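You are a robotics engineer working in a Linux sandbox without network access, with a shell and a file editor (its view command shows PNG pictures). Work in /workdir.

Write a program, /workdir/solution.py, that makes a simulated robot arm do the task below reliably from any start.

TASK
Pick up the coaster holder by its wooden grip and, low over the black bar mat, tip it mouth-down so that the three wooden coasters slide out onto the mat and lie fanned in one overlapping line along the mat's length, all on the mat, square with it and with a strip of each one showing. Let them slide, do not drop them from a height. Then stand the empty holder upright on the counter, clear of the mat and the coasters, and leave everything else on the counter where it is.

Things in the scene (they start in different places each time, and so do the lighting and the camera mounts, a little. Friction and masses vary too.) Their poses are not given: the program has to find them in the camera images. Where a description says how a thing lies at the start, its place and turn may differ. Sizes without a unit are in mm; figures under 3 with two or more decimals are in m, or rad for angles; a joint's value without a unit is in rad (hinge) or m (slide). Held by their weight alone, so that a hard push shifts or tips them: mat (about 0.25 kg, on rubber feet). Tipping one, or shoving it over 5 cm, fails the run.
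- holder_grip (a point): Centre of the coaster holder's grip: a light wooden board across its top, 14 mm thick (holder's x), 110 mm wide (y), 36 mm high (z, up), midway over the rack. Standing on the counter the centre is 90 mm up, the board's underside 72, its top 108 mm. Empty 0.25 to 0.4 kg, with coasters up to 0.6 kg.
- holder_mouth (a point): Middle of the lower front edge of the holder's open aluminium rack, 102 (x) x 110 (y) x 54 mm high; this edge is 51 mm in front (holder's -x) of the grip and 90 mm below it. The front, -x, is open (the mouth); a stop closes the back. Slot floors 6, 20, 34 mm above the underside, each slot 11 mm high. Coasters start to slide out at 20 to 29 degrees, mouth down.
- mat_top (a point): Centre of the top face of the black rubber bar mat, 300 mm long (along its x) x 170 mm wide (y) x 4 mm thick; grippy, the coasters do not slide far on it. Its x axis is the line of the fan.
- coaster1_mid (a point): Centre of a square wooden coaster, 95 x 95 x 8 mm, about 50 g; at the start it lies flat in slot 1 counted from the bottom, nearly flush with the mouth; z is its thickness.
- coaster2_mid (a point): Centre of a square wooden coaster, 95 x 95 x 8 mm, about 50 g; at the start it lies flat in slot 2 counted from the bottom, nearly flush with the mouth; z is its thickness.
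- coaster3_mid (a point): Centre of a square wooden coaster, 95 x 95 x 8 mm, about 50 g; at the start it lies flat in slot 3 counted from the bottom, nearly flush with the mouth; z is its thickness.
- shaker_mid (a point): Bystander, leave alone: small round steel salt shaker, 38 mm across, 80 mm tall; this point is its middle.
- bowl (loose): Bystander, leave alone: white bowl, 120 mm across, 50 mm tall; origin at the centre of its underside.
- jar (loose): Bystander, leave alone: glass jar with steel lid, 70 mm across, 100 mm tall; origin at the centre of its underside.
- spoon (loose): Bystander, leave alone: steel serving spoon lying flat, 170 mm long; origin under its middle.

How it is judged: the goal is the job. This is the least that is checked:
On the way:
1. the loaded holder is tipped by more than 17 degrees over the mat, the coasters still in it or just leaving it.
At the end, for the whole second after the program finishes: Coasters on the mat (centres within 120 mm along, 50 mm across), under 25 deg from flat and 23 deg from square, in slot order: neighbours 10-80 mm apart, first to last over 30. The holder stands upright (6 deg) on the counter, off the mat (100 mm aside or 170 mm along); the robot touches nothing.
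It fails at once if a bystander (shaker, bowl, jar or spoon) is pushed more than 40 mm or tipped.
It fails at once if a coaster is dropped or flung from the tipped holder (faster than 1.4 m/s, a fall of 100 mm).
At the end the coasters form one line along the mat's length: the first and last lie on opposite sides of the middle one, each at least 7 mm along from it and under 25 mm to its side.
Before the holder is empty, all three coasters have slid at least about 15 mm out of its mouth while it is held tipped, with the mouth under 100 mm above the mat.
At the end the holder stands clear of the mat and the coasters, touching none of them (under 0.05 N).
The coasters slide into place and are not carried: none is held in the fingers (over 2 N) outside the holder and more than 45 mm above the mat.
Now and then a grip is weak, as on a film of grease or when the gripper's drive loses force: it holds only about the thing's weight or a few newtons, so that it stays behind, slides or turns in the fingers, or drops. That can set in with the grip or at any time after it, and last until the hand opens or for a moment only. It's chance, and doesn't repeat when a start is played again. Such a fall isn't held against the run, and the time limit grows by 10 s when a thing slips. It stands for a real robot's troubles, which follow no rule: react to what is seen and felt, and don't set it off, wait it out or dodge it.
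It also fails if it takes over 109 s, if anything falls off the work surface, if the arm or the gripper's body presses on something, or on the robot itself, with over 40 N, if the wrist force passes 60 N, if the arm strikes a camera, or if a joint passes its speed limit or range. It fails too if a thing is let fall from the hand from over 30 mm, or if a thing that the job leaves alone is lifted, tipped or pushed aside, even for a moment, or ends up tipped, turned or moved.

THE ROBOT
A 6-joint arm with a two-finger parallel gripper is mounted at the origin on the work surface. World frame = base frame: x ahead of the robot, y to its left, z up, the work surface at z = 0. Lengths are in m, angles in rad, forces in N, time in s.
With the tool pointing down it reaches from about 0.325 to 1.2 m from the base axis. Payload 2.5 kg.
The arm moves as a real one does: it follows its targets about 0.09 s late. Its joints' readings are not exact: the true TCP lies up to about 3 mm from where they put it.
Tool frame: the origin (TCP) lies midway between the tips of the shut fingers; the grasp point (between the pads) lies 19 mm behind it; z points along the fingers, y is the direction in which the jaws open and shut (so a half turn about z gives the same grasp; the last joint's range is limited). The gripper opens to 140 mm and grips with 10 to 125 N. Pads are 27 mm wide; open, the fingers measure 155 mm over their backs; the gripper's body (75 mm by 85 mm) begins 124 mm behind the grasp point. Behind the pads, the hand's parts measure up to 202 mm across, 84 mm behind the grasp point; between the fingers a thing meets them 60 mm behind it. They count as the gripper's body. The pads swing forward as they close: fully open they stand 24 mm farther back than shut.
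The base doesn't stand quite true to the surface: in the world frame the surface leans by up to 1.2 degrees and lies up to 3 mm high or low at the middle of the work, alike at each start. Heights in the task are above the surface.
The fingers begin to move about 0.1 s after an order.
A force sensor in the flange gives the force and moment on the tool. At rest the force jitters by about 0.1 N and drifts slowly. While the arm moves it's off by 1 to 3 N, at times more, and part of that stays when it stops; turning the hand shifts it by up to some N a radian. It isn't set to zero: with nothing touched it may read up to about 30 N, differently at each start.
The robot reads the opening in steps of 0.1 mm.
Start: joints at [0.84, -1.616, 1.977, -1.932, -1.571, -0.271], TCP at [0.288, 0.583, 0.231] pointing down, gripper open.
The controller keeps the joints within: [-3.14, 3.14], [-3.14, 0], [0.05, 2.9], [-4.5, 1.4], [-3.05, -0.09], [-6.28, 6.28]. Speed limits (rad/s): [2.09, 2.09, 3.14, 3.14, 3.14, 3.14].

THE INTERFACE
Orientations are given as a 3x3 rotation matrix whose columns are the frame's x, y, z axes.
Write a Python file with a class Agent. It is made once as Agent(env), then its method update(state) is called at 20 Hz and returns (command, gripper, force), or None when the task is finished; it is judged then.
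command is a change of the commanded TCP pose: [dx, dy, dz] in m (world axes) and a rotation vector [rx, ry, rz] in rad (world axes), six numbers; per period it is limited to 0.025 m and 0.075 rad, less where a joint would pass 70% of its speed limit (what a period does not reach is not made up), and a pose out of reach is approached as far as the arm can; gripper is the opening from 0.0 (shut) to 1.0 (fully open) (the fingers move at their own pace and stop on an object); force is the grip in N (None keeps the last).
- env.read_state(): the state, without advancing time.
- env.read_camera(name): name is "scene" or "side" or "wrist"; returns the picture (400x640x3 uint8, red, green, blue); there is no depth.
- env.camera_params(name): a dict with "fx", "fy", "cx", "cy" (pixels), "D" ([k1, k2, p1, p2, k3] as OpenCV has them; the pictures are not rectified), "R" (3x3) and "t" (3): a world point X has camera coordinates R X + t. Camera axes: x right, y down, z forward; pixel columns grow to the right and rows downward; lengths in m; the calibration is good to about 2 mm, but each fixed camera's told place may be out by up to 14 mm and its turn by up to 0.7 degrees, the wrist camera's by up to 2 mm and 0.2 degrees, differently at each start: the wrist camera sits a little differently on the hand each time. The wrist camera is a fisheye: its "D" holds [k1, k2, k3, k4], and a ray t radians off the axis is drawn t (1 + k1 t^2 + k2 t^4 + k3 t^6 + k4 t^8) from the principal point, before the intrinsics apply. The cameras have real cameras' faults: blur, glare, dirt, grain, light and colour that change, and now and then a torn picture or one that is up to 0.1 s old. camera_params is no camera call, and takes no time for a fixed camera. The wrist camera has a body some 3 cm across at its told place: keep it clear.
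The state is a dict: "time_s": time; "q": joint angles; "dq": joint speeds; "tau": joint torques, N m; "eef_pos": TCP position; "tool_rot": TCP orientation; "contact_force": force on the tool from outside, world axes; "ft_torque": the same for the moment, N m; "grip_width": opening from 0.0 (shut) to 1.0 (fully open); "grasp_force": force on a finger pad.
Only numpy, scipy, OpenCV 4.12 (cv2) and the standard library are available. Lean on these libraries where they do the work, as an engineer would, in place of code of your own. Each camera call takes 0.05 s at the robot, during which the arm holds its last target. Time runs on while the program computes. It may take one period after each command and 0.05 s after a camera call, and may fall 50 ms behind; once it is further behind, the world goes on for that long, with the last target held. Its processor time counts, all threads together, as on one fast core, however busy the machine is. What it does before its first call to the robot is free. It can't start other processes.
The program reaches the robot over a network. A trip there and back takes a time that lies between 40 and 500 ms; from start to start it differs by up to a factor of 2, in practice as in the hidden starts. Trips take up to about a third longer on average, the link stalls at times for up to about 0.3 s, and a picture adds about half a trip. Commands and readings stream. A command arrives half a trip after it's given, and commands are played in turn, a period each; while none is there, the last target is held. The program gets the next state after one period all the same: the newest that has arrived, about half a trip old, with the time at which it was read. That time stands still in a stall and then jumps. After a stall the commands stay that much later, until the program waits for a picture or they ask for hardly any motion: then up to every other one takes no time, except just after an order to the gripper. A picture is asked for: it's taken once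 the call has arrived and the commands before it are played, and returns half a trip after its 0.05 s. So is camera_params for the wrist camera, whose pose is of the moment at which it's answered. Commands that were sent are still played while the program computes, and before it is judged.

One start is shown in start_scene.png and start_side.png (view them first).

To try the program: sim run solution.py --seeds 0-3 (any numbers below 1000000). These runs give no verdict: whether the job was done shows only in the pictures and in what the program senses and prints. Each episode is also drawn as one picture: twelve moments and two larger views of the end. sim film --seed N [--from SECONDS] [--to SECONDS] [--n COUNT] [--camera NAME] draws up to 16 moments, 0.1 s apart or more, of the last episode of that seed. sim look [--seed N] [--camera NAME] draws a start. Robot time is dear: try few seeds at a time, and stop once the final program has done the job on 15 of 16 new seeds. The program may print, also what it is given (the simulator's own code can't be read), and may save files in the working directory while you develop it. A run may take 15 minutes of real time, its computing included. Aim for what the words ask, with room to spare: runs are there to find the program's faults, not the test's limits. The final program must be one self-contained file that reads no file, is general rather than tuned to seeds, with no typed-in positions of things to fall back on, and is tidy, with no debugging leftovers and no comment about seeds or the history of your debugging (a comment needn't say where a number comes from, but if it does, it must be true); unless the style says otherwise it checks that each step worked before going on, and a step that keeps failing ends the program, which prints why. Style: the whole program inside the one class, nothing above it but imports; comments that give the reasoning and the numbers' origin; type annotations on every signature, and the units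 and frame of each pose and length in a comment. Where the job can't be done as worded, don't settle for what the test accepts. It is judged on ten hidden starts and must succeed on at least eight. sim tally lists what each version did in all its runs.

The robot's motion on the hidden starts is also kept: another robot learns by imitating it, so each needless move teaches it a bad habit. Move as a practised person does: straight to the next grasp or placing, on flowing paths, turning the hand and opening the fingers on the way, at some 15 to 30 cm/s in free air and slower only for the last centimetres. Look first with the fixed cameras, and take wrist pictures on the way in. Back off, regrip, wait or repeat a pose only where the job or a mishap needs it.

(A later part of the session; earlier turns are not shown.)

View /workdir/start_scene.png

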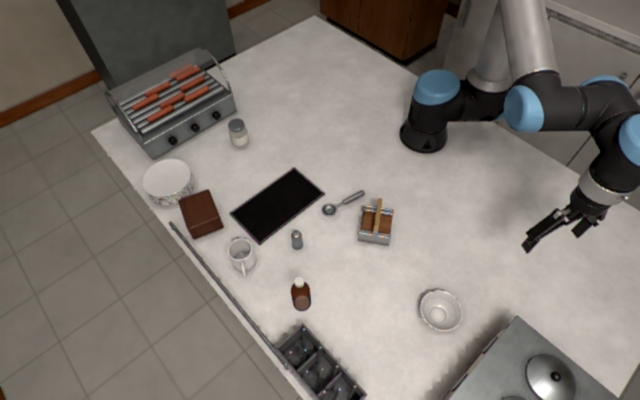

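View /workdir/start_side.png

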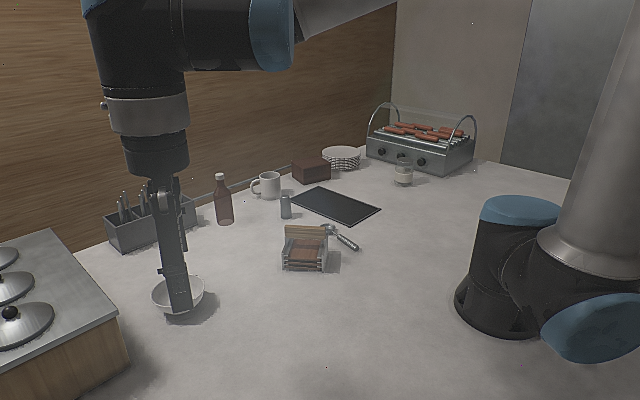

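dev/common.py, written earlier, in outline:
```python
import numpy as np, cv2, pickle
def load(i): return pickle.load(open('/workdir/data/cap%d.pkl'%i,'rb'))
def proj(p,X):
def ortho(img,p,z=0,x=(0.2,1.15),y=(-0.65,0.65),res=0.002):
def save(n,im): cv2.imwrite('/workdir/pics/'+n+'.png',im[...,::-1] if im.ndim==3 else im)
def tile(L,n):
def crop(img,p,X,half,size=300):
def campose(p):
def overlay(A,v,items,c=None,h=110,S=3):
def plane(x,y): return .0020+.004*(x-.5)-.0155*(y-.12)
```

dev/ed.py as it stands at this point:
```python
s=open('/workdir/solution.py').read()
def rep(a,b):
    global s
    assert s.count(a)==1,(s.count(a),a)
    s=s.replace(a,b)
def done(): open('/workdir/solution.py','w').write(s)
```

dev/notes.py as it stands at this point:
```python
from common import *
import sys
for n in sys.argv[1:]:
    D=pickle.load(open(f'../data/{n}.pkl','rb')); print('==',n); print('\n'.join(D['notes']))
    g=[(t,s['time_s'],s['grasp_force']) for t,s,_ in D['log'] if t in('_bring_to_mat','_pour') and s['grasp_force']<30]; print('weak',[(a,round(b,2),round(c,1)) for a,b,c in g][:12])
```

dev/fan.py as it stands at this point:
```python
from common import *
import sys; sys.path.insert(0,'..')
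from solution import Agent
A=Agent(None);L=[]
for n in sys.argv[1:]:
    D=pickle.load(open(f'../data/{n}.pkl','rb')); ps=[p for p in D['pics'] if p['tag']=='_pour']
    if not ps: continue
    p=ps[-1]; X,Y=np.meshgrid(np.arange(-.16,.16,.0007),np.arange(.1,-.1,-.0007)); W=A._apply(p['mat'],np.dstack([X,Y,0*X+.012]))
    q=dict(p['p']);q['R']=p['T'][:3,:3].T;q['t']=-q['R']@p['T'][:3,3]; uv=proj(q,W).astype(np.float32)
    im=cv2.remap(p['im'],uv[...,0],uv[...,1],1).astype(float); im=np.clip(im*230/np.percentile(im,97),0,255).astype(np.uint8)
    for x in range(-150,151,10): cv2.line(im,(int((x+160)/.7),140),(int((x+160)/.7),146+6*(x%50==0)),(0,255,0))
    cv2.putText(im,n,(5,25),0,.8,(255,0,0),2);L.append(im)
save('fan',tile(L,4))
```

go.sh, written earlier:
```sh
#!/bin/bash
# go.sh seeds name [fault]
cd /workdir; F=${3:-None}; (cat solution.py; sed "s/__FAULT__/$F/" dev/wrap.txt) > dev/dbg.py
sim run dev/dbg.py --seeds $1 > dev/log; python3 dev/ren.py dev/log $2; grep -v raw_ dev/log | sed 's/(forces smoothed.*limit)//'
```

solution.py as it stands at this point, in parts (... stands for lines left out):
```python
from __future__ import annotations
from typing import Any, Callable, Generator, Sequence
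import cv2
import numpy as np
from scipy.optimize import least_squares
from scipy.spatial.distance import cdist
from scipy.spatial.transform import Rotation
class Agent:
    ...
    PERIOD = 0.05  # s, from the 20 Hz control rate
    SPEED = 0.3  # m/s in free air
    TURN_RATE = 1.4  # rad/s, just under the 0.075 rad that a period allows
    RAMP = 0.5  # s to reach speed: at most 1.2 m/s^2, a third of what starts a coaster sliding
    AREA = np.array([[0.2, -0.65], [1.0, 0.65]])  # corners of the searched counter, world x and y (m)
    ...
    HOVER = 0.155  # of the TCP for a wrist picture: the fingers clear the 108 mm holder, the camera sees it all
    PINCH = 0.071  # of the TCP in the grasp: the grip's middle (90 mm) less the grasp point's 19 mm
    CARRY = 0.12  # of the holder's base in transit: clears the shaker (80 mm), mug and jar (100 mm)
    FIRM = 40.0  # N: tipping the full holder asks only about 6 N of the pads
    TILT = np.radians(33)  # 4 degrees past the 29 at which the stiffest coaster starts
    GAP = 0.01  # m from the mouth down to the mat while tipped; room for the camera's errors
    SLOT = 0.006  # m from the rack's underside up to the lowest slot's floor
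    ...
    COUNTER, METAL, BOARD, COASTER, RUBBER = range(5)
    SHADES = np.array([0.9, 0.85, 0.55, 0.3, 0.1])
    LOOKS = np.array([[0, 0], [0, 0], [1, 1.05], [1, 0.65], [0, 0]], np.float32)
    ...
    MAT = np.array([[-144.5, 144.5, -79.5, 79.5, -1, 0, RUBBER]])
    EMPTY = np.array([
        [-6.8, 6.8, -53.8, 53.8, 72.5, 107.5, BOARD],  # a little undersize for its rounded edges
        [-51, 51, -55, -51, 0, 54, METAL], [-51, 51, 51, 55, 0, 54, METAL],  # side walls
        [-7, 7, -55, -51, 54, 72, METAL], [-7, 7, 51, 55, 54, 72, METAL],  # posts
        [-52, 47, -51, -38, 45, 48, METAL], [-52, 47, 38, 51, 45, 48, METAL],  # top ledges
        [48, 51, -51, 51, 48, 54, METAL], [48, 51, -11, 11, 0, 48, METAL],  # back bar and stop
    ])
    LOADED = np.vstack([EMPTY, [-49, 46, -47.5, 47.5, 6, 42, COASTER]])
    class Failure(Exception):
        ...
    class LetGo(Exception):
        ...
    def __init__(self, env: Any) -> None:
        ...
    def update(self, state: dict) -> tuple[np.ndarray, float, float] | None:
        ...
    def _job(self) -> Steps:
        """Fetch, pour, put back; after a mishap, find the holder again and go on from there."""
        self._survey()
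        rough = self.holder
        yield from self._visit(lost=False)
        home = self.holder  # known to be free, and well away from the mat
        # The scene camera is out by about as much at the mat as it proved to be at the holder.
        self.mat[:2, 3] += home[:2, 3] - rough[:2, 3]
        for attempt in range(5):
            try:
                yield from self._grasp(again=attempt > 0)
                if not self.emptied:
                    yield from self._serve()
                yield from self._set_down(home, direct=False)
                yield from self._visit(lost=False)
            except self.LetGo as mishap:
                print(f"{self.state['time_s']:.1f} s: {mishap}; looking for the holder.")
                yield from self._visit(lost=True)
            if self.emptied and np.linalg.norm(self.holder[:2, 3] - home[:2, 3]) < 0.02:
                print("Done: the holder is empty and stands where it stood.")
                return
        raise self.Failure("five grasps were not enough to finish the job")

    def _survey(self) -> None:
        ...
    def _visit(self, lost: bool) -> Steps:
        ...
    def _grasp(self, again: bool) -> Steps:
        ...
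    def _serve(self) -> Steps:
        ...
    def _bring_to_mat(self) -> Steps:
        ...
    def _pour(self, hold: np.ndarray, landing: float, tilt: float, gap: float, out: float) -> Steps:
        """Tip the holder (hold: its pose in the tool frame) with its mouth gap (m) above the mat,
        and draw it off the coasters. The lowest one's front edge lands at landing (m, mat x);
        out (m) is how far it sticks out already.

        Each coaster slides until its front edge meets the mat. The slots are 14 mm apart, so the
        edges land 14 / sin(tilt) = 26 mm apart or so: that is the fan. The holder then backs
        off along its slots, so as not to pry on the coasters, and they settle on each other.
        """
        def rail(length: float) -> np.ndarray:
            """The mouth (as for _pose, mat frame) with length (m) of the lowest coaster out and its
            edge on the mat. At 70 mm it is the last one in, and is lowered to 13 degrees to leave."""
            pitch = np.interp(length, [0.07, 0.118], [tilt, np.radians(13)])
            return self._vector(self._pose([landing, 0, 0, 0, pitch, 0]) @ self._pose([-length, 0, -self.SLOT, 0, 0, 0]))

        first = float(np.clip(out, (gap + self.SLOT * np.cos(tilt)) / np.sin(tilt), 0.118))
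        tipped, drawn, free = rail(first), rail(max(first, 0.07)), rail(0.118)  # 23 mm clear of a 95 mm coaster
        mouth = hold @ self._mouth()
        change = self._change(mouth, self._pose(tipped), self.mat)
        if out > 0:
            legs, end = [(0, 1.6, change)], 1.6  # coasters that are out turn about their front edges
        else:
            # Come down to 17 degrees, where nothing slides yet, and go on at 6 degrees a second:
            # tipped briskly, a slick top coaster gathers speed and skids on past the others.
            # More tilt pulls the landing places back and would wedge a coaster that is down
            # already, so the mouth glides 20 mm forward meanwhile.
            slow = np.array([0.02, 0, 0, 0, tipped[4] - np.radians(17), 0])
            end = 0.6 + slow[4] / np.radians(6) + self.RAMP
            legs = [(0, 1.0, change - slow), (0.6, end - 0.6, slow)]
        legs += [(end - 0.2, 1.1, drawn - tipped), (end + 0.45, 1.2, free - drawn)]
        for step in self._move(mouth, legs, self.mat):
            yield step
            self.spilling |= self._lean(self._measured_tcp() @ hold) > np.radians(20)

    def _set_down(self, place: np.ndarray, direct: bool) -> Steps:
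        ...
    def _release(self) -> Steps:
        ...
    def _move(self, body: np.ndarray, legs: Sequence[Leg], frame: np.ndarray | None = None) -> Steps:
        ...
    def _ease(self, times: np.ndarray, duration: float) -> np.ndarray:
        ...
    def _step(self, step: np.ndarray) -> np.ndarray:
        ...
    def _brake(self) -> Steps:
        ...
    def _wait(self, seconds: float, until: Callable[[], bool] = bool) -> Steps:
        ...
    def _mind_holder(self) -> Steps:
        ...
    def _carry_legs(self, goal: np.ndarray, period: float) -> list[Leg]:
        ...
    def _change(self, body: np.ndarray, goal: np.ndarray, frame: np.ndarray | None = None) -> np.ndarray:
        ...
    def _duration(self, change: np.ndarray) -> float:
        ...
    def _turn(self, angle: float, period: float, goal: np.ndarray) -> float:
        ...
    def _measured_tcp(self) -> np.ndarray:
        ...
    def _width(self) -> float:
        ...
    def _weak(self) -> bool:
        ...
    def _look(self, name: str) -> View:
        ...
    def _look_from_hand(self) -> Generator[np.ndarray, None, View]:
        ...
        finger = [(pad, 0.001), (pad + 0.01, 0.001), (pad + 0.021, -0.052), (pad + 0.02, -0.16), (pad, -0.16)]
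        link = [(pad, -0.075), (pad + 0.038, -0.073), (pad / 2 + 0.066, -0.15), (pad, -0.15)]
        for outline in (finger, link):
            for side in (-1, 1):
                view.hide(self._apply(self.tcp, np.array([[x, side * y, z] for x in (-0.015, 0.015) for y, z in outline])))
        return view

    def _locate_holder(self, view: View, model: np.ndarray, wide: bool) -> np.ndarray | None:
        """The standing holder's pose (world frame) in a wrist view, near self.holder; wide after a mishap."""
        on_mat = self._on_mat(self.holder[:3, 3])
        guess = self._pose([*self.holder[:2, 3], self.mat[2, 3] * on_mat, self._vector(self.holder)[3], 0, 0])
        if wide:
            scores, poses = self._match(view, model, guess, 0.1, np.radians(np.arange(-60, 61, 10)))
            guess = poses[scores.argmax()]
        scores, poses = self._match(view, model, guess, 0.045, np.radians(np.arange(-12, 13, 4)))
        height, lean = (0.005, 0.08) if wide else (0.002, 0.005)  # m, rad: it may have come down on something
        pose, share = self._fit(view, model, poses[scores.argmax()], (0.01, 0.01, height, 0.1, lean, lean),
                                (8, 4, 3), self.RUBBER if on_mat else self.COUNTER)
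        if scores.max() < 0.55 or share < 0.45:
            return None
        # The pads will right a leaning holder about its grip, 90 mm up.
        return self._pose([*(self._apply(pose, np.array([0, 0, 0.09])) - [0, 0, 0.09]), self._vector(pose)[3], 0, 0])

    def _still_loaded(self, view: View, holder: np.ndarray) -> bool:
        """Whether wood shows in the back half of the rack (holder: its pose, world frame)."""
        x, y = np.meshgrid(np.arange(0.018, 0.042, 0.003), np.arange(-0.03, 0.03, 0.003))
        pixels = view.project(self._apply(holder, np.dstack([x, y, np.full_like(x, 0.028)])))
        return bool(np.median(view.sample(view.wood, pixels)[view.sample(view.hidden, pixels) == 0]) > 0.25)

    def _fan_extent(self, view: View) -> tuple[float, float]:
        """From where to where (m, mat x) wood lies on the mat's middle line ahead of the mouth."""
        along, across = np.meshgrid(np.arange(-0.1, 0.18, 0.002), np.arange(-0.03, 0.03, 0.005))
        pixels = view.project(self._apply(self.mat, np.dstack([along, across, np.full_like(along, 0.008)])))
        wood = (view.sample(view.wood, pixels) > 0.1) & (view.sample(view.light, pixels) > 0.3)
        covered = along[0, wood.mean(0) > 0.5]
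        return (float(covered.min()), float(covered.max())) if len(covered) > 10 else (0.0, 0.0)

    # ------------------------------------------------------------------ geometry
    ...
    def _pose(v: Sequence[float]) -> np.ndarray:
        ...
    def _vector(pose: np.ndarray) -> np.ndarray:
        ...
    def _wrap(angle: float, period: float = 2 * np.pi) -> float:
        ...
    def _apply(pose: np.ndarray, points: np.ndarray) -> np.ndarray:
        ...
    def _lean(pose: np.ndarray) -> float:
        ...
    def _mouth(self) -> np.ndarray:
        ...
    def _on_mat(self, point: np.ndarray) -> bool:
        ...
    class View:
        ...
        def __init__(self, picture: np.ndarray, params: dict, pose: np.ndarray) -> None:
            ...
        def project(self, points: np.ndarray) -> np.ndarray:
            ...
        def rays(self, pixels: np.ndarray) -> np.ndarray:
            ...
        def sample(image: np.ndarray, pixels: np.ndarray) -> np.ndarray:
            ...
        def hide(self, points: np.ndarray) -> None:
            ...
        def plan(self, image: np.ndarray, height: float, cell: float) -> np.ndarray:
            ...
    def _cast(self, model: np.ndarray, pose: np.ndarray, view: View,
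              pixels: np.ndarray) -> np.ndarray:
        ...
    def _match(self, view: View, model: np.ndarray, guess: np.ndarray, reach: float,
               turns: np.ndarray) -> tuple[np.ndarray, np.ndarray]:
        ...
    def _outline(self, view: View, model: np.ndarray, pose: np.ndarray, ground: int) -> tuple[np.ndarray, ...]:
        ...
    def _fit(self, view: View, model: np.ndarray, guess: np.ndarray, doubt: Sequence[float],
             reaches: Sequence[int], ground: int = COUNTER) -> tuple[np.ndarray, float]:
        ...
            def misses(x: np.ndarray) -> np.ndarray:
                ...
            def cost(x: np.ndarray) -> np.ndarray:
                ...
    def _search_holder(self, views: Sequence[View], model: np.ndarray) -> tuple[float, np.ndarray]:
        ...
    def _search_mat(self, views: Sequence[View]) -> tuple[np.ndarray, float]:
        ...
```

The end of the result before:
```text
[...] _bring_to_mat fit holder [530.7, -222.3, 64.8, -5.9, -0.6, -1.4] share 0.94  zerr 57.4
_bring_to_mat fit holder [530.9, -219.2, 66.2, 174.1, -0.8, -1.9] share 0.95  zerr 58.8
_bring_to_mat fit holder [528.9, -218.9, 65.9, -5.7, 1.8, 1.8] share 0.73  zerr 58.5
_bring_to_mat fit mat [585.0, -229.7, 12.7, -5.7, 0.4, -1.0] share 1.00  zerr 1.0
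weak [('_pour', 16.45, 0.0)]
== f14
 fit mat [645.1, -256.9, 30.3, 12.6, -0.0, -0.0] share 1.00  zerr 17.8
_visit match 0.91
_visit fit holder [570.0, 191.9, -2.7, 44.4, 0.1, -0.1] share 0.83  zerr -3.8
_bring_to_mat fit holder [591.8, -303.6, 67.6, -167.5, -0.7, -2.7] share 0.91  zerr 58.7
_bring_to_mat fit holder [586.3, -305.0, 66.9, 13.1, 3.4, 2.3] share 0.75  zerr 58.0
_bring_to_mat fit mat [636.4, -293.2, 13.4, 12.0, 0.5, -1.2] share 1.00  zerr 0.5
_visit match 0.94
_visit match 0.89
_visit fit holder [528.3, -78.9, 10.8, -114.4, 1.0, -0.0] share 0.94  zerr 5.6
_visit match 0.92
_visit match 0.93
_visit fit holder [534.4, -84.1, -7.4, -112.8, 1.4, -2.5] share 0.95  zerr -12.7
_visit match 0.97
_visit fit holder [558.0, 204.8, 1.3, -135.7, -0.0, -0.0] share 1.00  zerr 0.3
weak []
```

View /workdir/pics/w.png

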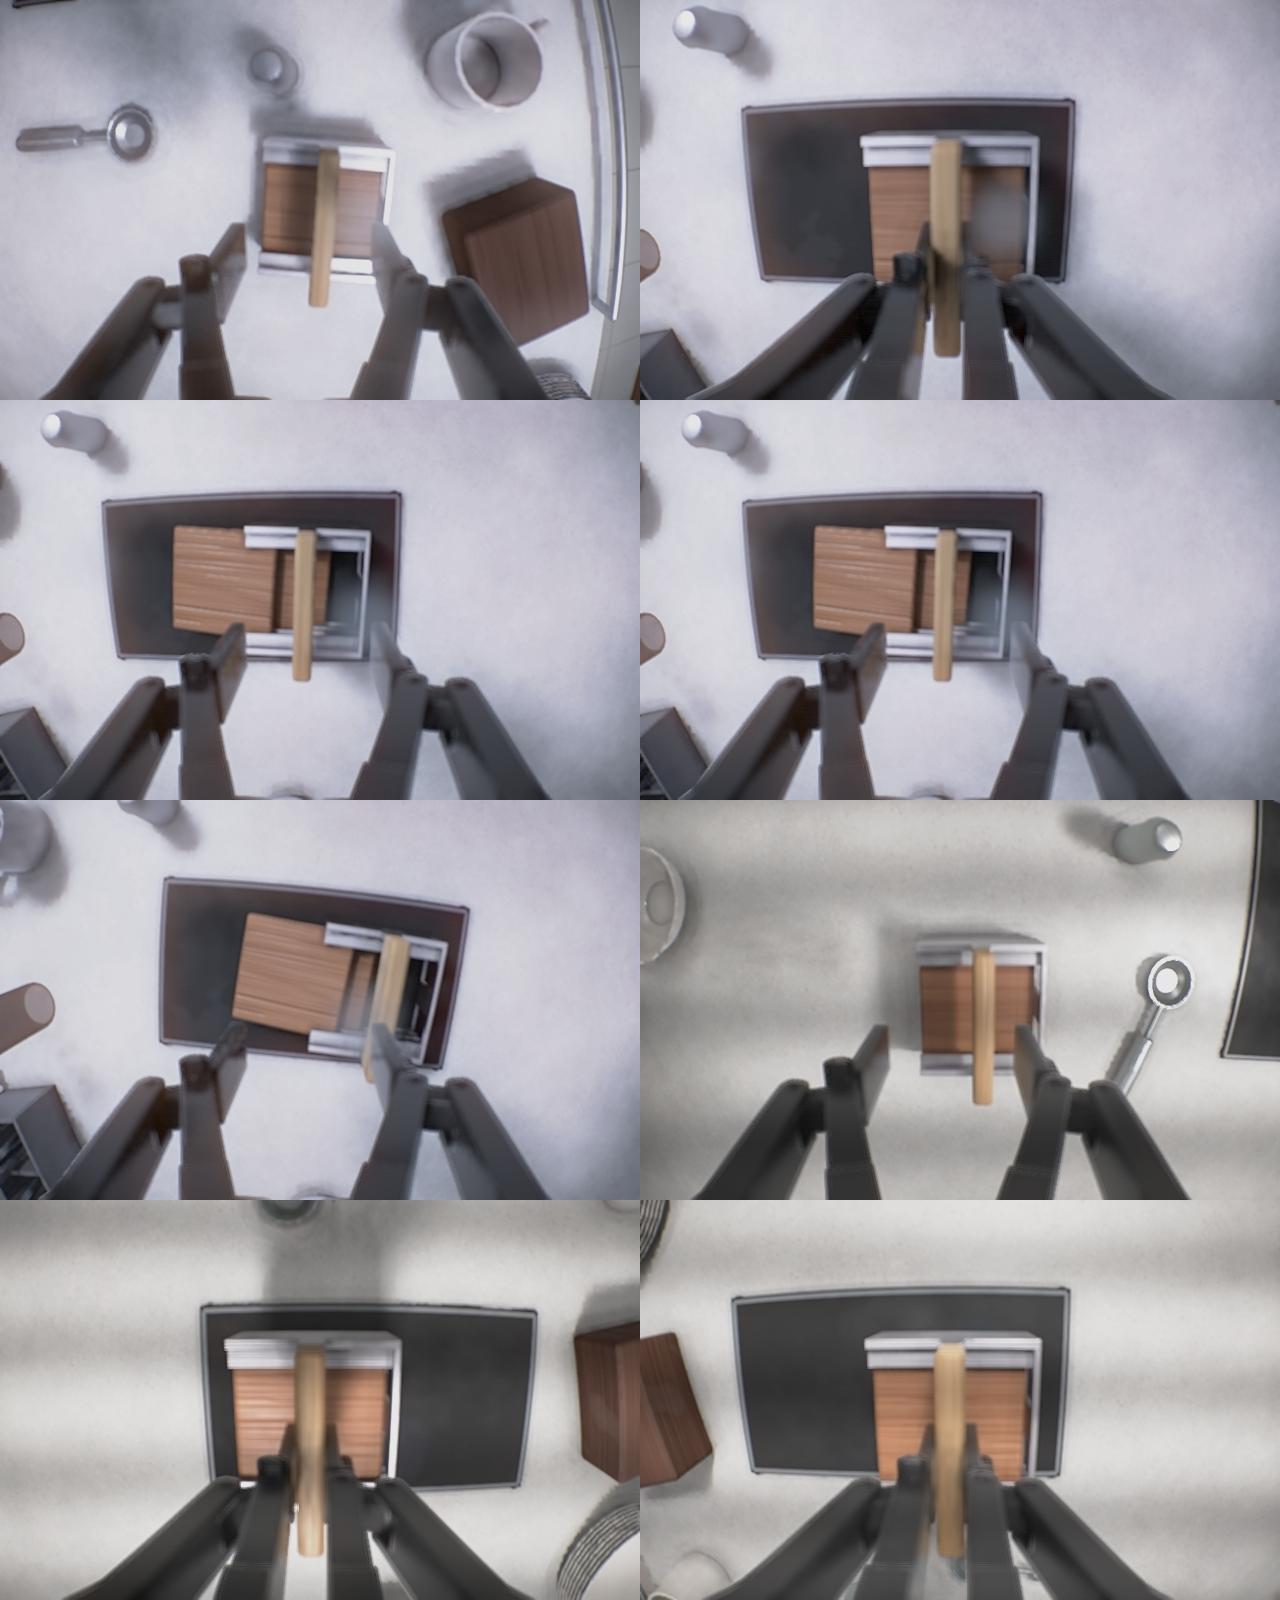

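```bash
cd /workdir/dev; cat > t6.py <<'E'
from common import *
import sys,glob,time; sys.path.insert(0,'..')
from solution import Agent
A=Agent(None)
if len(sys.argv)==1:
  D=pickle.load(open('../data/f15.pkl','rb')); p=[p for p in D['pics'] if p['tag']=='_visit'][1]; v=wview(A,p); g=p['holder'].copy(); g[2,3]=p['mat'][2,3]; print(A._vector(g))
  for dx in np.arange(-.04,.041,.01):
    t=time.process_time(); h,sh=A._fit(v,A.EMPTY,g@A._pose([dx,0,0,0,0,0]),(.01,.01,.002,.1,.02,.02),(16,6,3),A.COASTER); print(round(dx,3),A._vector(h),round(sh,2),time.process_time()-t)
for n in sys.argv[1:] or 'a0 a1 a2 run3 run4 b5 b6 b7 b8 b9 b10 f11 f12 f13 f14 f15 f16 a5 a6 a8'.split():
    D=pickle.load(open(f'../data/{n}.pkl','rb')); 
    p=[p for p in D['pics'] if p['tag'] in('_visit','approach')][0]; v=wview(A,p); A.holder=p.get('holder',p.get('guess')); A.mat=np.eye(4)
    h=A._locate_holder(v,A.LOADED,False)
    vs=[A.View(q['im'],q['p'],q['T']) for q in D['pics'][:2]]
    m=[A._match(w,A.LOADED,h,.05,np.array([0,np.pi]))[0] for w in vs]
    r=[]
    for sg in(1,-1):
        y,x=np.meshgrid(np.arange(-.034,.034,.002),np.arange(.049,.057,.001)); px=v.project(A._apply(h,np.dstack([sg*x,y,0*x+.054]))); L=v.sample(v.light,px); L[v.sample(v.hidden,px)>0]=np.nan
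        d=np.diff(np.log(L+.05),axis=0); r.append(np.nansum(np.abs(np.nanmedian(d,1))))
    print(n,'scene %.3f side %.3f'%(m[0][0]-m[0][1],m[1][0]-m[1][1]),'bar',np.array(r).round(2))
E
python3 t6.py 2>&1 | grep -v -i warn
```

```text
[0.4667 0.2061 0.0067 2.8616 0.     0.    ]
-0.04 [0.5121 0.2056 0.0055 2.7736 0.0183 0.0114] 0.33 0.046171310000000076
-0.03 [0.5042 0.206  0.0055 3.0217 0.0143 0.0263] 0.22 0.061927480000000035
-0.02 [ 0.4755  0.2041  0.0057  2.8192  0.0009 -0.0002] 0.79 0.035086350000000044
-0.01 [ 0.4756  0.2042  0.0057  2.8184  0.0026 -0.0035] 0.76 0.028663309999999997
0.0 [ 0.4756  0.2042  0.0057  2.8185  0.0024 -0.0035] 0.76 0.030236680000000016
0.01 [ 0.4507  0.2119  0.006   2.8381 -0.0216  0.0044] 0.35 0.03539420000000004
0.02 [0.4526 0.2115 0.0039 2.8236 0.0678 0.002 ] 0.33 0.0431379799999998
0.03 [0.442  0.2148 0.0054 2.8144 0.0242 0.0095] 0.24 0.05778799000000001
0.04 [ 0.4218  0.2192  0.0059  2.9283 -0.0151  0.0021] 0.25 0.03559201000000001
a0 scene 0.045 side 0.013 bar [0.39 0.02]
a1 scene 0.054 side 0.035 bar [0.31 0.03]
a2 scene 0.034 side 0.053 bar [0.25 0.16]
run3 scene 0.037 side 0.039 bar [0.2  0.07]
run4 scene 0.014 side 0.061 bar [0.08 0.11]
b5 scene 0.045 side 0.045 bar [0.26 0.08]
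b6 scene 0.047 side 0.076 bar [0.06 0.27]
b7 scene 0.039 side 0.060 bar [0.27 0.07]
b8 scene -0.004 side 0.059 bar [0.64 0.03]
b9 scene 0.040 side 0.053 bar [0.13 0.19]
b10 scene 0.022 side 0.080 bar [0.54 0.05]
f11 scene 0.065 side 0.070 bar [0.18 0.22]
f12 scene 0.002 side 0.062 bar [0.24 0.05]
f13 scene 0.032 side 0.089 bar [0.38 0.06]
f14 scene 0.047 side 0.004 bar [0.12 0.11]
f15 scene 0.017 side 0.015 bar [0.14 0.28]
f16 scene -0.004 side 0.048 bar [0.11 0.31]
a5 scene 0.044 side 0.044 bar [0.27 0.07]
a6 scene 0.046 side 0.070 bar [0.07 0.26]
a8 scene -0.004 side 0.059 bar [0.65 0.03]
```

```bash
cd /workdir/dev; cat > t7.py <<'E'
from common import *
import sys; sys.path.insert(0,'..')
from solution import Agent
A=Agent(None);L=[]
for n in sys.argv[1:] or 'a0 a1 a2 run3 run4 b5 b6 b7 b8 b9 b10 f11 f12 f13 f14 f15 f16'.split():
    D=pickle.load(open(f'../data/{n}.pkl','rb')); 
    p=[p for p in D['pics'] if p['tag'] in('_visit','approach')][0]; v=wview(A,p); A.holder=p.get('holder',p.get('guess')); A.mat=np.eye(4)
    h=A._locate_holder(v,A.LOADED,False)
    if n=='f16': h=h@A._pose([0,0,0,np.pi,0,0])
    x,y=np.meshgrid(np.arange(-.065,.065,.0004),np.arange(-.06,.06,.0004)); px=v.project(A._apply(h,np.dstack([x,y,0*x+.054]))); l,w=v.sample(v.light,px),v.sample(v.warmth,px)
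    im=np.clip(np.dstack([l+w/2,l,l-w/2])*200,0,255).astype(np.uint8); cv2.putText(im,n,(130,20),0,.6,(255,0,0),2)
    for xx in(-51,51): cv2.line(im,(int((xx+65)/.4),0),(int((xx+65)/.4),12),(0,255,0))
    L.append(im)
    x,y=np.meshgrid(np.arange(-.06,.0601,.0005),np.arange(-.03,.03,.002)); px=v.project(A._apply(h,np.dstack([x,y,0*x+.042]))); w=v.sample(v.wood,px); w[v.sample(v.hidden,px)>0]=np.nan; w=np.nanmedian(w,0); x=x[0]
    e=[np.nansum(np.minimum(w/np.nanmedian(w[(sg*x>.02)&(sg*x<.04)]),1)[sg*x>.04])*.5+40 for sg in(1,-1)]
    print(n,np.round(e,1),round(e[1]-e[0],1))
save('w',tile(L,6))
E
python3 t7.py 2>&1 | grep -v -i warn
```

View /workdir/pics/w.png

```text
  e=[np.nansum(np.minimum(w/np.nanmedian(w[(sg*x>.02)&(sg*x<.04)]),1)[sg*x>.04])*.5+40 for sg in(1,-1)]
  e=[np.nansum(np.minimum(w/np.nanmedian(w[(sg*x>.02)&(sg*x<.04)]),1)[sg*x>.04])*.5+40 for sg in(1,-1)]
a0 [47.9 46.6] -1.3
a1 [45.6 47.5] 1.9
a2 [45.7 46.3] 0.6
run3 [44.2 47. ] 2.8
run4 [43.9 47.7] 3.8
b5 [44.9 46.9] 2.0
b6 [41.1 51.1] 10.1
b7 [46.1 45.1] -1.0
b8 [48. 46.] -2.0
b9 [43.  48.6] 5.6
b10 [47.5 44.5] -3.0
f11 [45.1 46.4] 1.3
f12 [45.6 45.9] 0.3
f13 [46.6 47.3] 0.8
f14 [45.9 47.7] 1.8
f15 [40. 49.] 9.0
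f16 [44.3 47.7] 3.3
```

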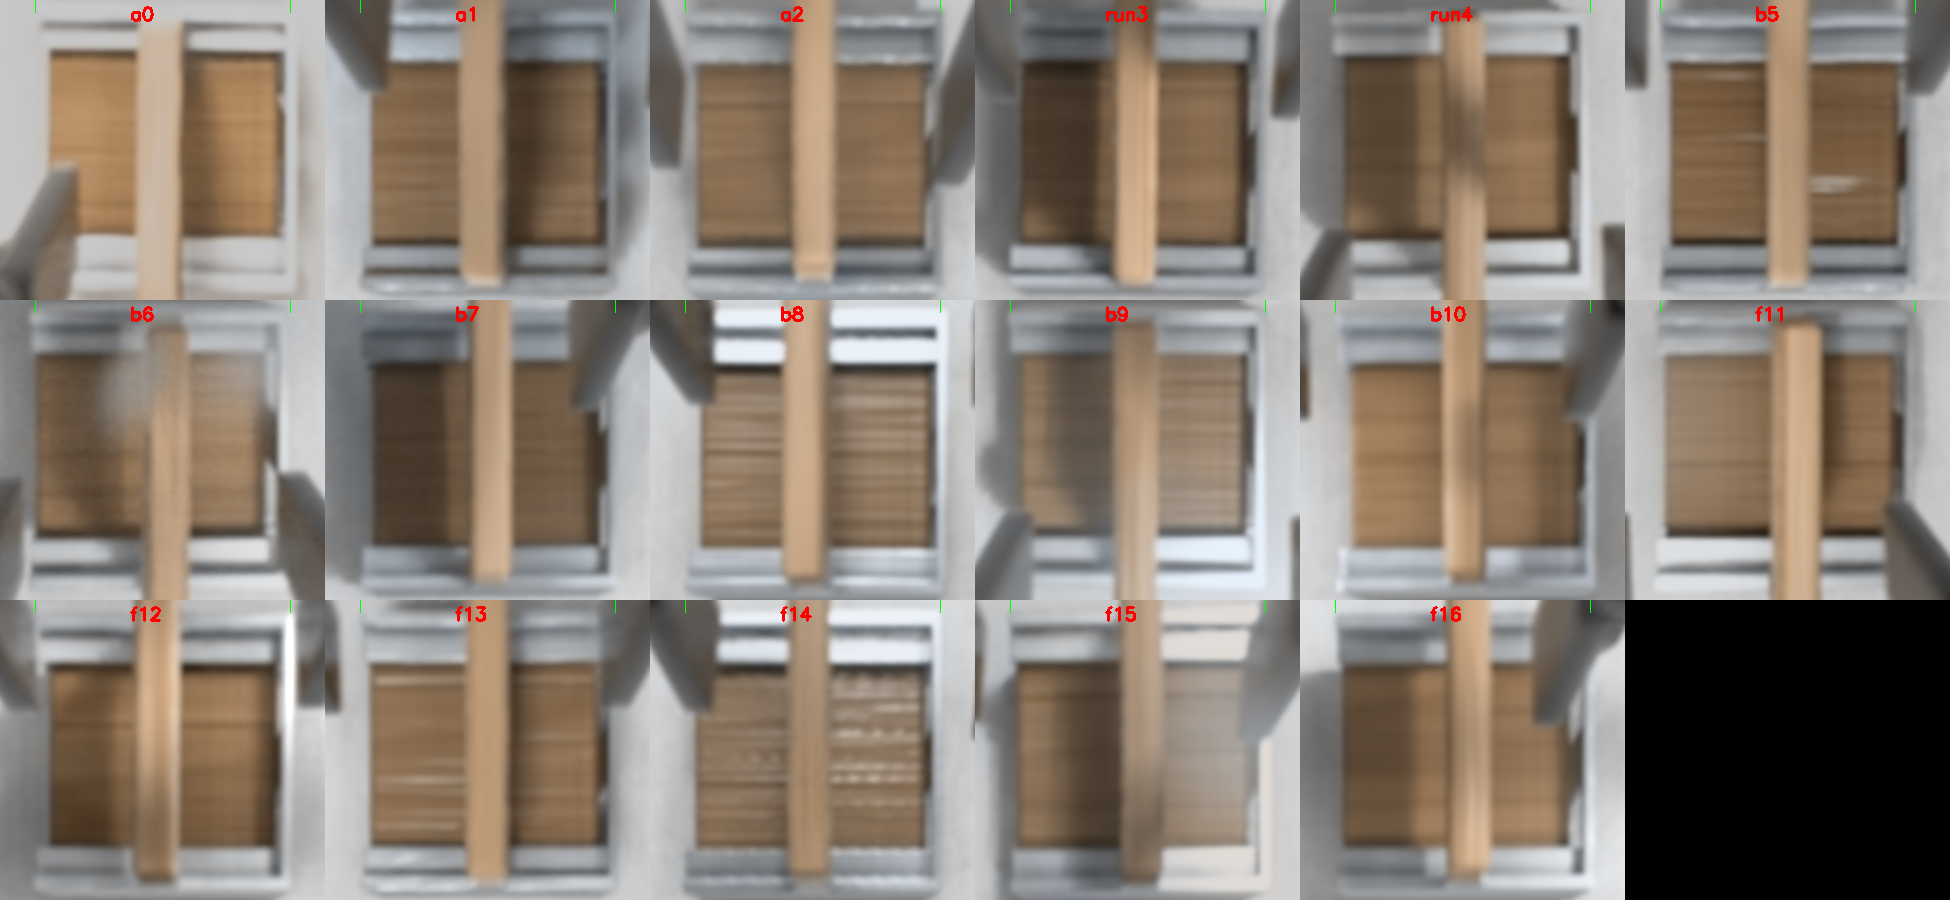

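```bash
cd /workdir/dev; python3 - <<'E'
from ed import *
rep('''    def _still_loaded(''','''    def _faces_back(self, view: View, holder: np.ndarray) -> bool:
        """Whether a wrist view shows the loaded holder turned by half from holder (pose, world frame).
        The counter shines through the slit behind the coasters, except at the stop in its middle."""
        x, y = np.meshgrid(np.arange(0.043, 0.05, 0.001), np.arange(-0.028, 0.029, 0.002))
        notches = []
        for end in (1, -1):
            pixels = view.project(self._apply(holder, np.dstack([end * x, y, np.full_like(x, 0.054)])))
            light = np.ma.array(np.log(view.sample(view.light, pixels) + 0.05), mask=view.sample(view.hidden, pixels) != 0)
            flanks = np.ma.min(np.ma.stack([light[:5].mean(0), light[-5:].mean(0)]), axis=0)
            notches.append((flanks - light[11:18].mean(0)).filled(0).max())
        self.dbg=notches
        return bool(notches[1] > notches[0] + 0.15)

    def _still_loaded(''')
done()
t=open('t7.py').read(); t=t[:t.index("    x,y=np.meshgrid(np.arange(-.065")]+"    A._faces_back(v,h); print(n,np.round(A.dbg,2))\n"; open('t7.py','w').write(t)
E
python3 t7.py
```

```text
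a0 [0.17 0.02]
a1 [-0.01  0.07]
a2 [0.39 0.  ]
run3 [0.56 0.1 ]
run4 [ 0.76 -0.01]
b5 [ 0.87 -0.04]
b6 [ 0.77 -0.04]
b7 [0.75 0.03]
b8 [0.03 0.01]
b9 [ 0.45 -0.05]
b10 [ 0.51 -0.07]
f11 [ 0.51 -0.04]
f12 [ 0.38 -0.12]
f13 [0.37 0.01]
f14 [0.61 0.07]
f15 [ 0.24 -0.03]
f16 [0.81 0.14]
```

```bash
cd /workdir/dev; python3 - <<'E'
from ed import *
rep("        self.dbg=notches\n",""); rep("notches[0] + 0.15)","notches[0] + 0.2)")
a=s.index('    def _locate_holder'); b=s.index('    def _faces_back')
rep(s[a:b],'''    def _locate_holder(self, view: View, model: np.ndarray, wide: bool) -> np.ndarray | None:
        """The standing holder's pose (world frame) in a wrist view, near self.holder; wide after a mishap."""
        on_mat = self._on_mat(self.holder[:3, 3])
        guess = self._pose([*self.holder[:2, 3], self.mat[2, 3] * on_mat, self._vector(self.holder)[3], 0, 0])
        if self.spilling:
            # Coasters that stick out spoil the correlation, but it has fallen only a few cm and
            # along its own length: try the rack's edges from a row of starts.
            pose, share = max((self._fit(view, self.EMPTY, guess @ self._pose([x, 0, 0, 0, 0, 0]),
                                         (0.01, 0.01, 0.002, 0.1, 0.03, 0.03), (16, 6, 3), self.COASTER)
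                               for x in np.arange(-0.045, 0.046, 0.015)), key=lambda fit: fit[1])
        else:
            if wide:
                scores, poses = self._match(view, model, guess, 0.1, np.radians(np.arange(-60, 61, 10)))
                guess = poses[scores.argmax()]
            scores, poses = self._match(view, model, guess, 0.045, np.radians(np.arange(-12, 13, 4)))
            height, lean = (0.005, 0.08) if wide else (0.002, 0.005)  # m, rad: it may have come down on something
            pose, share = self._fit(view, model, poses[scores.argmax()], (0.01, 0.01, height, 0.1, lean, lean),
                                    (8, 4, 3), self.RUBBER if on_mat else self.COUNTER)
            if not self.emptied and self._faces_back(view, pose):
                pose = pose @ self._pose([0, 0, 0, np.pi, 0, 0])
        if share < 0.45:
            return None
        # The pads will right a leaning holder about its grip, 90 mm up.
        return self._pose([*(self._apply(pose, np.array([0, 0, 0.09])) - [0, 0, 0.09]), self._vector(pose)[3], 0, 0])

''')
a=s.index("        if out > 0:\n"); b=s.index("        for step in self._move(mouth, legs, self.mat):")
rep(s[a:b],'''        # Come to 17 degrees, where nothing slides yet, and go on at 6 degrees a second: tipped
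        # briskly, a slick top coaster gathers speed and skids on past the others.
        if out > 0:
            slow = tipped - rail(first, min(tipped[4], np.radians(17)))  # about the edge that is down
        else:
            # More tilt pulls the landing places back and would wedge a coaster that is down
            # early, so the mouth glides 20 mm forward meanwhile.
            slow = np.array([0.02, 0, 0, 0, tilt - np.radians(17), 0])
        end = 0.6 + slow[4] / np.radians(6) + self.RAMP
        legs = [(0, 1.0, change - slow), (0.6, end - 0.6, slow),
                (end - 0.2, 1.1, drawn - tipped), (end + 0.45, 1.2, free - drawn)]
''')
a=s.index("        def rail("); b=s.index("        mouth = hold @ self._mouth()")
rep(s[a:b],'''        def rail(length: float, pitch: float) -> np.ndarray:
            """The mouth (as for _pose, mat frame) at pitch (rad), with length (m) of the lowest
            coaster out and its front edge on the mat."""
            return self._vector(self._pose([landing, 0, 0, 0, pitch, 0]) @ self._pose([-length, 0, -self.SLOT, 0, 0, 0]))

        # At 70 mm the lowest coaster is the last one in. It is then lowered, to leave from a
        # small height, until the mouth is 23 mm clear of its 95 mm.
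        first = float(np.clip(out, (gap + self.SLOT * np.cos(tilt)) / np.sin(tilt), 0.118))
        tipped, drawn, free = (rail(length, np.interp(length, [0.07, 0.118], [tilt, np.radians(13)]))
                               for length in (first, max(first, 0.07), 0.118))
''')
rep("- home[:2, 3]) < 0.02:","- home[:2, 3]) < 0.025:")
done()
E
./go.sh 15 f "('_pour',3.0,0.7,70)"; ./go.sh 16 f "('_pour',2.0,3.0,14.8)";  ./go.sh 17 f "('_pour',4.0,0.25,14.8)"; ./go.sh 18 f "('_bring_to_mat',1.2,0.1,14.0)"; python3 notes.py f15 f16 f17 f18 | cut -c1-150; python3 fan.py f13 f15 f16 f17 f18
```

View /workdir/pics/fan.png

```text
seed 15: ran (30.69 s, 0.85 s of it while the program computed)
  peaks : {'wrist_N': 33.14, 'joint_speed': 0.39}
  printed:
    inject at 13.3
    14.8 s: the holder slid out of the fingers; looking for the holder.
    The coasters lie from -86 to 64 mm along the mat.
    Done: the holder is empty and stands where it stood.
seed 15 drawn, picture: /workdir/pics/film_57_15.png
1 run
seed 16: ran (20.38 s, 0.38 s of it while the program computed)
  peaks : {'wrist_N': 41.65, 'joint_speed': 0.62}
  printed:
    inject at 10.2917
    The coasters lie from -100 to 44 mm along the mat.
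    Done: the holder is empty and stands where it stood.
seed 16 drawn, picture: /workdir/pics/film_58_16.png
1 run
seed 17: ran (23.69 s, 0.46 s of it while the program computed)
  peaks : {'wrist_N': 31.57, 'joint_speed': 0.53}
  printed:
    inject at 14.6583
    The coasters lie from -82 to 66 mm along the mat.
    Done: the holder is empty and stands where it stood.
seed 17 drawn, picture: /workdir/pics/film_59_17.png
1 run
seed 18: ran (20.98 s, 0.5 s of it while the program computed)
  peaks : {'wrist_N': 34.82, 'joint_speed': 0.33}
  printed:
    inject at 6.5
    The coasters lie from -80 to 76 mm along the mat.
    Done: the holder is empty and stands where it stood.
seed 18 drawn, picture: /workdir/pics/film_60_18.png
1 run
== f15
 fit mat [540.1, 204.6, 34.0, -16.2, -0.0, -0.0] share 1.00  zerr 29.1
_visit match 0.80
_visit fit holder [658.8, -130.0, 3.1, -14.0, -0.1, -0.2] share 0.83  zerr -3.4
_bring_to_mat fit holder [489.9, 194.4, 68.0, 163.7, -0.6, -3.2] share 0.86  zerr 67.2
_bring_to_mat fit holder [489.6, 194.4, 67.5, -16.3, 0.9, 3.0] share 0.68  zerr 66.7
_bring_to_mat fit mat [535.3, 186.4, 6.9, -16.0, 0.3, -0.6] share 1.00  zerr 1.8
_visit fit holder [501.3, 195.9, 5.8, 159.7, 3.4, 0.7] share 0.25  zerr 4.9
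_visit fit holder [485.4, 203.8, 7.1, 167.7, -1.5, 1.8] share 0.26  zerr 6.5
_visit fit holder [477.2, 205.3, 6.1, 159.9, -0.1, -0.5] share 0.74  zerr 5.5
_visit fit holder [477.1, 205.2, 6.0, 159.9, -0.1, -0.4] share 0.75  zerr 5.4
_visit fit holder [453.1, 211.2, 5.8, 163.0, 5.4, 0.0] share 0.30  zerr 5.4
_visit fit holder [432.2, 217.7, 6.8, 165.9, 0.8, 0.4] share 0.15  zerr 6.6
_visit fit holder [421.0, 223.0, 5.4, 160.9, 0.9, 1.8] share 0.25  zerr 5.3
_visit match 0.96
_visit fit holder [663.6, -129.8, 3.4, 166.0, 0.1, 0.0] share 1.00  zerr -3.1
weak [('_pour', 13.6, 0.0), ('_pour', 13.65, 0.0), ('_pour', 13.69, 0.0), ('_pour', 13.75, 0.0), ('_pour', 13.8, 0.0), ('_pour', 13.84, 0.0), ('_pour'
== f16
 fit mat [598.5, -186.6, 30.7, -5.7, -0.0, -0.0] share 0.98  zerr 19.6
_visit match 0.91
_visit fit holder [502.9, 138.9, 1.7, 90.6, 0.2, 0.1] share 0.85  zerr -0.1
_bring_to_mat fit holder [531.0, -219.2, 66.4, 174.1, -0.8, -2.1] share 0.96  zerr 59.0
_bring_to_mat fit holder [531.0, -219.1, 66.3, -5.9, 0.8, 2.1] share 0.75  zerr 58.9
_bring_to_mat fit mat [585.1, -229.7, 12.8, -5.6, 0.4, -1.0] share 1.00  zerr 1.1
_visit match 0.96
_visit fit holder [505.4, 137.5, 1.3, 90.6, 0.0, 0.0] share 1.00  zerr -0.5
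weak [('_pour', 10.64, 1.0), ('_pour', 10.69, 8.3), ('_pour', 10.74, 0.2), ('_pour', 10.8, 0.9), ('_pour', 10.85, 0.8), ('_pour', 10.88, 0.8), ('_pour
== f17
 fit mat [605.3, 234.4, 41.0, -4.3, -0.0, -0.0] share 1.00  zerr 36.4
_visit match 0.96
_visit fit holder [494.1, -341.9, 3.4, -79.4, -0.1, 0.0] share 0.70  zerr -5.7
_bring_to_mat fit holder [532.5, 230.0, 71.7, 175.7, -1.3, -2.7] share 0.92  zerr 71.3
_bring_to_mat fit holder [530.1, 230.1, 71.3, -4.2, 2.6, 2.5] share 0.67  zerr 70.9
_bring_to_mat fit mat [584.2, 220.7, 6.0, -5.0, 0.3, -0.8] share 1.00  zerr 1.2
_visit match 0.98
_visit fit holder [493.8, -344.1, 5.5, 100.3, 0.0, 0.0] share 1.00  zerr -3.7
weak [('_pour', 15.0, 0.3), ('_pour', 15.04, 3.3), ('_pour', 15.11, 2.8), ('_pour', 15.15, 2.9), ('_pour', 15.21, 2.5), ('_pour', 15.25, 2.6), ('_pour
== f18
 fit mat [612.8, -172.1, 25.1, -15.2, -0.0, -0.0] share 1.00  zerr 14.1
_visit match 0.90
_visit fit holder [621.7, 232.1, 1.0, 124.9, 0.2, 0.3] share 0.89  zerr 0.2
_bring_to_mat fit holder [548.8, -186.6, 54.5, 164.7, -0.3, 1.7] share 0.91  zerr 47.6
_bring_to_mat fit holder [547.8, -186.7, 54.5, -15.5, 0.7, -1.9] share 0.63  zerr 47.5
_bring_to_mat fit mat [601.1, -208.0, 12.3, -14.8, 0.0, -0.6] share 1.00  zerr 0.8
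_visit match 0.93
_visit fit holder [622.0, 232.9, 0.8, 124.7, 0.0, 0.0] share 1.00  zerr 0.0
weak [('_bring_to_mat', 6.85, 3.1), ('_bring_to_mat', 6.9, 0.9)]
```

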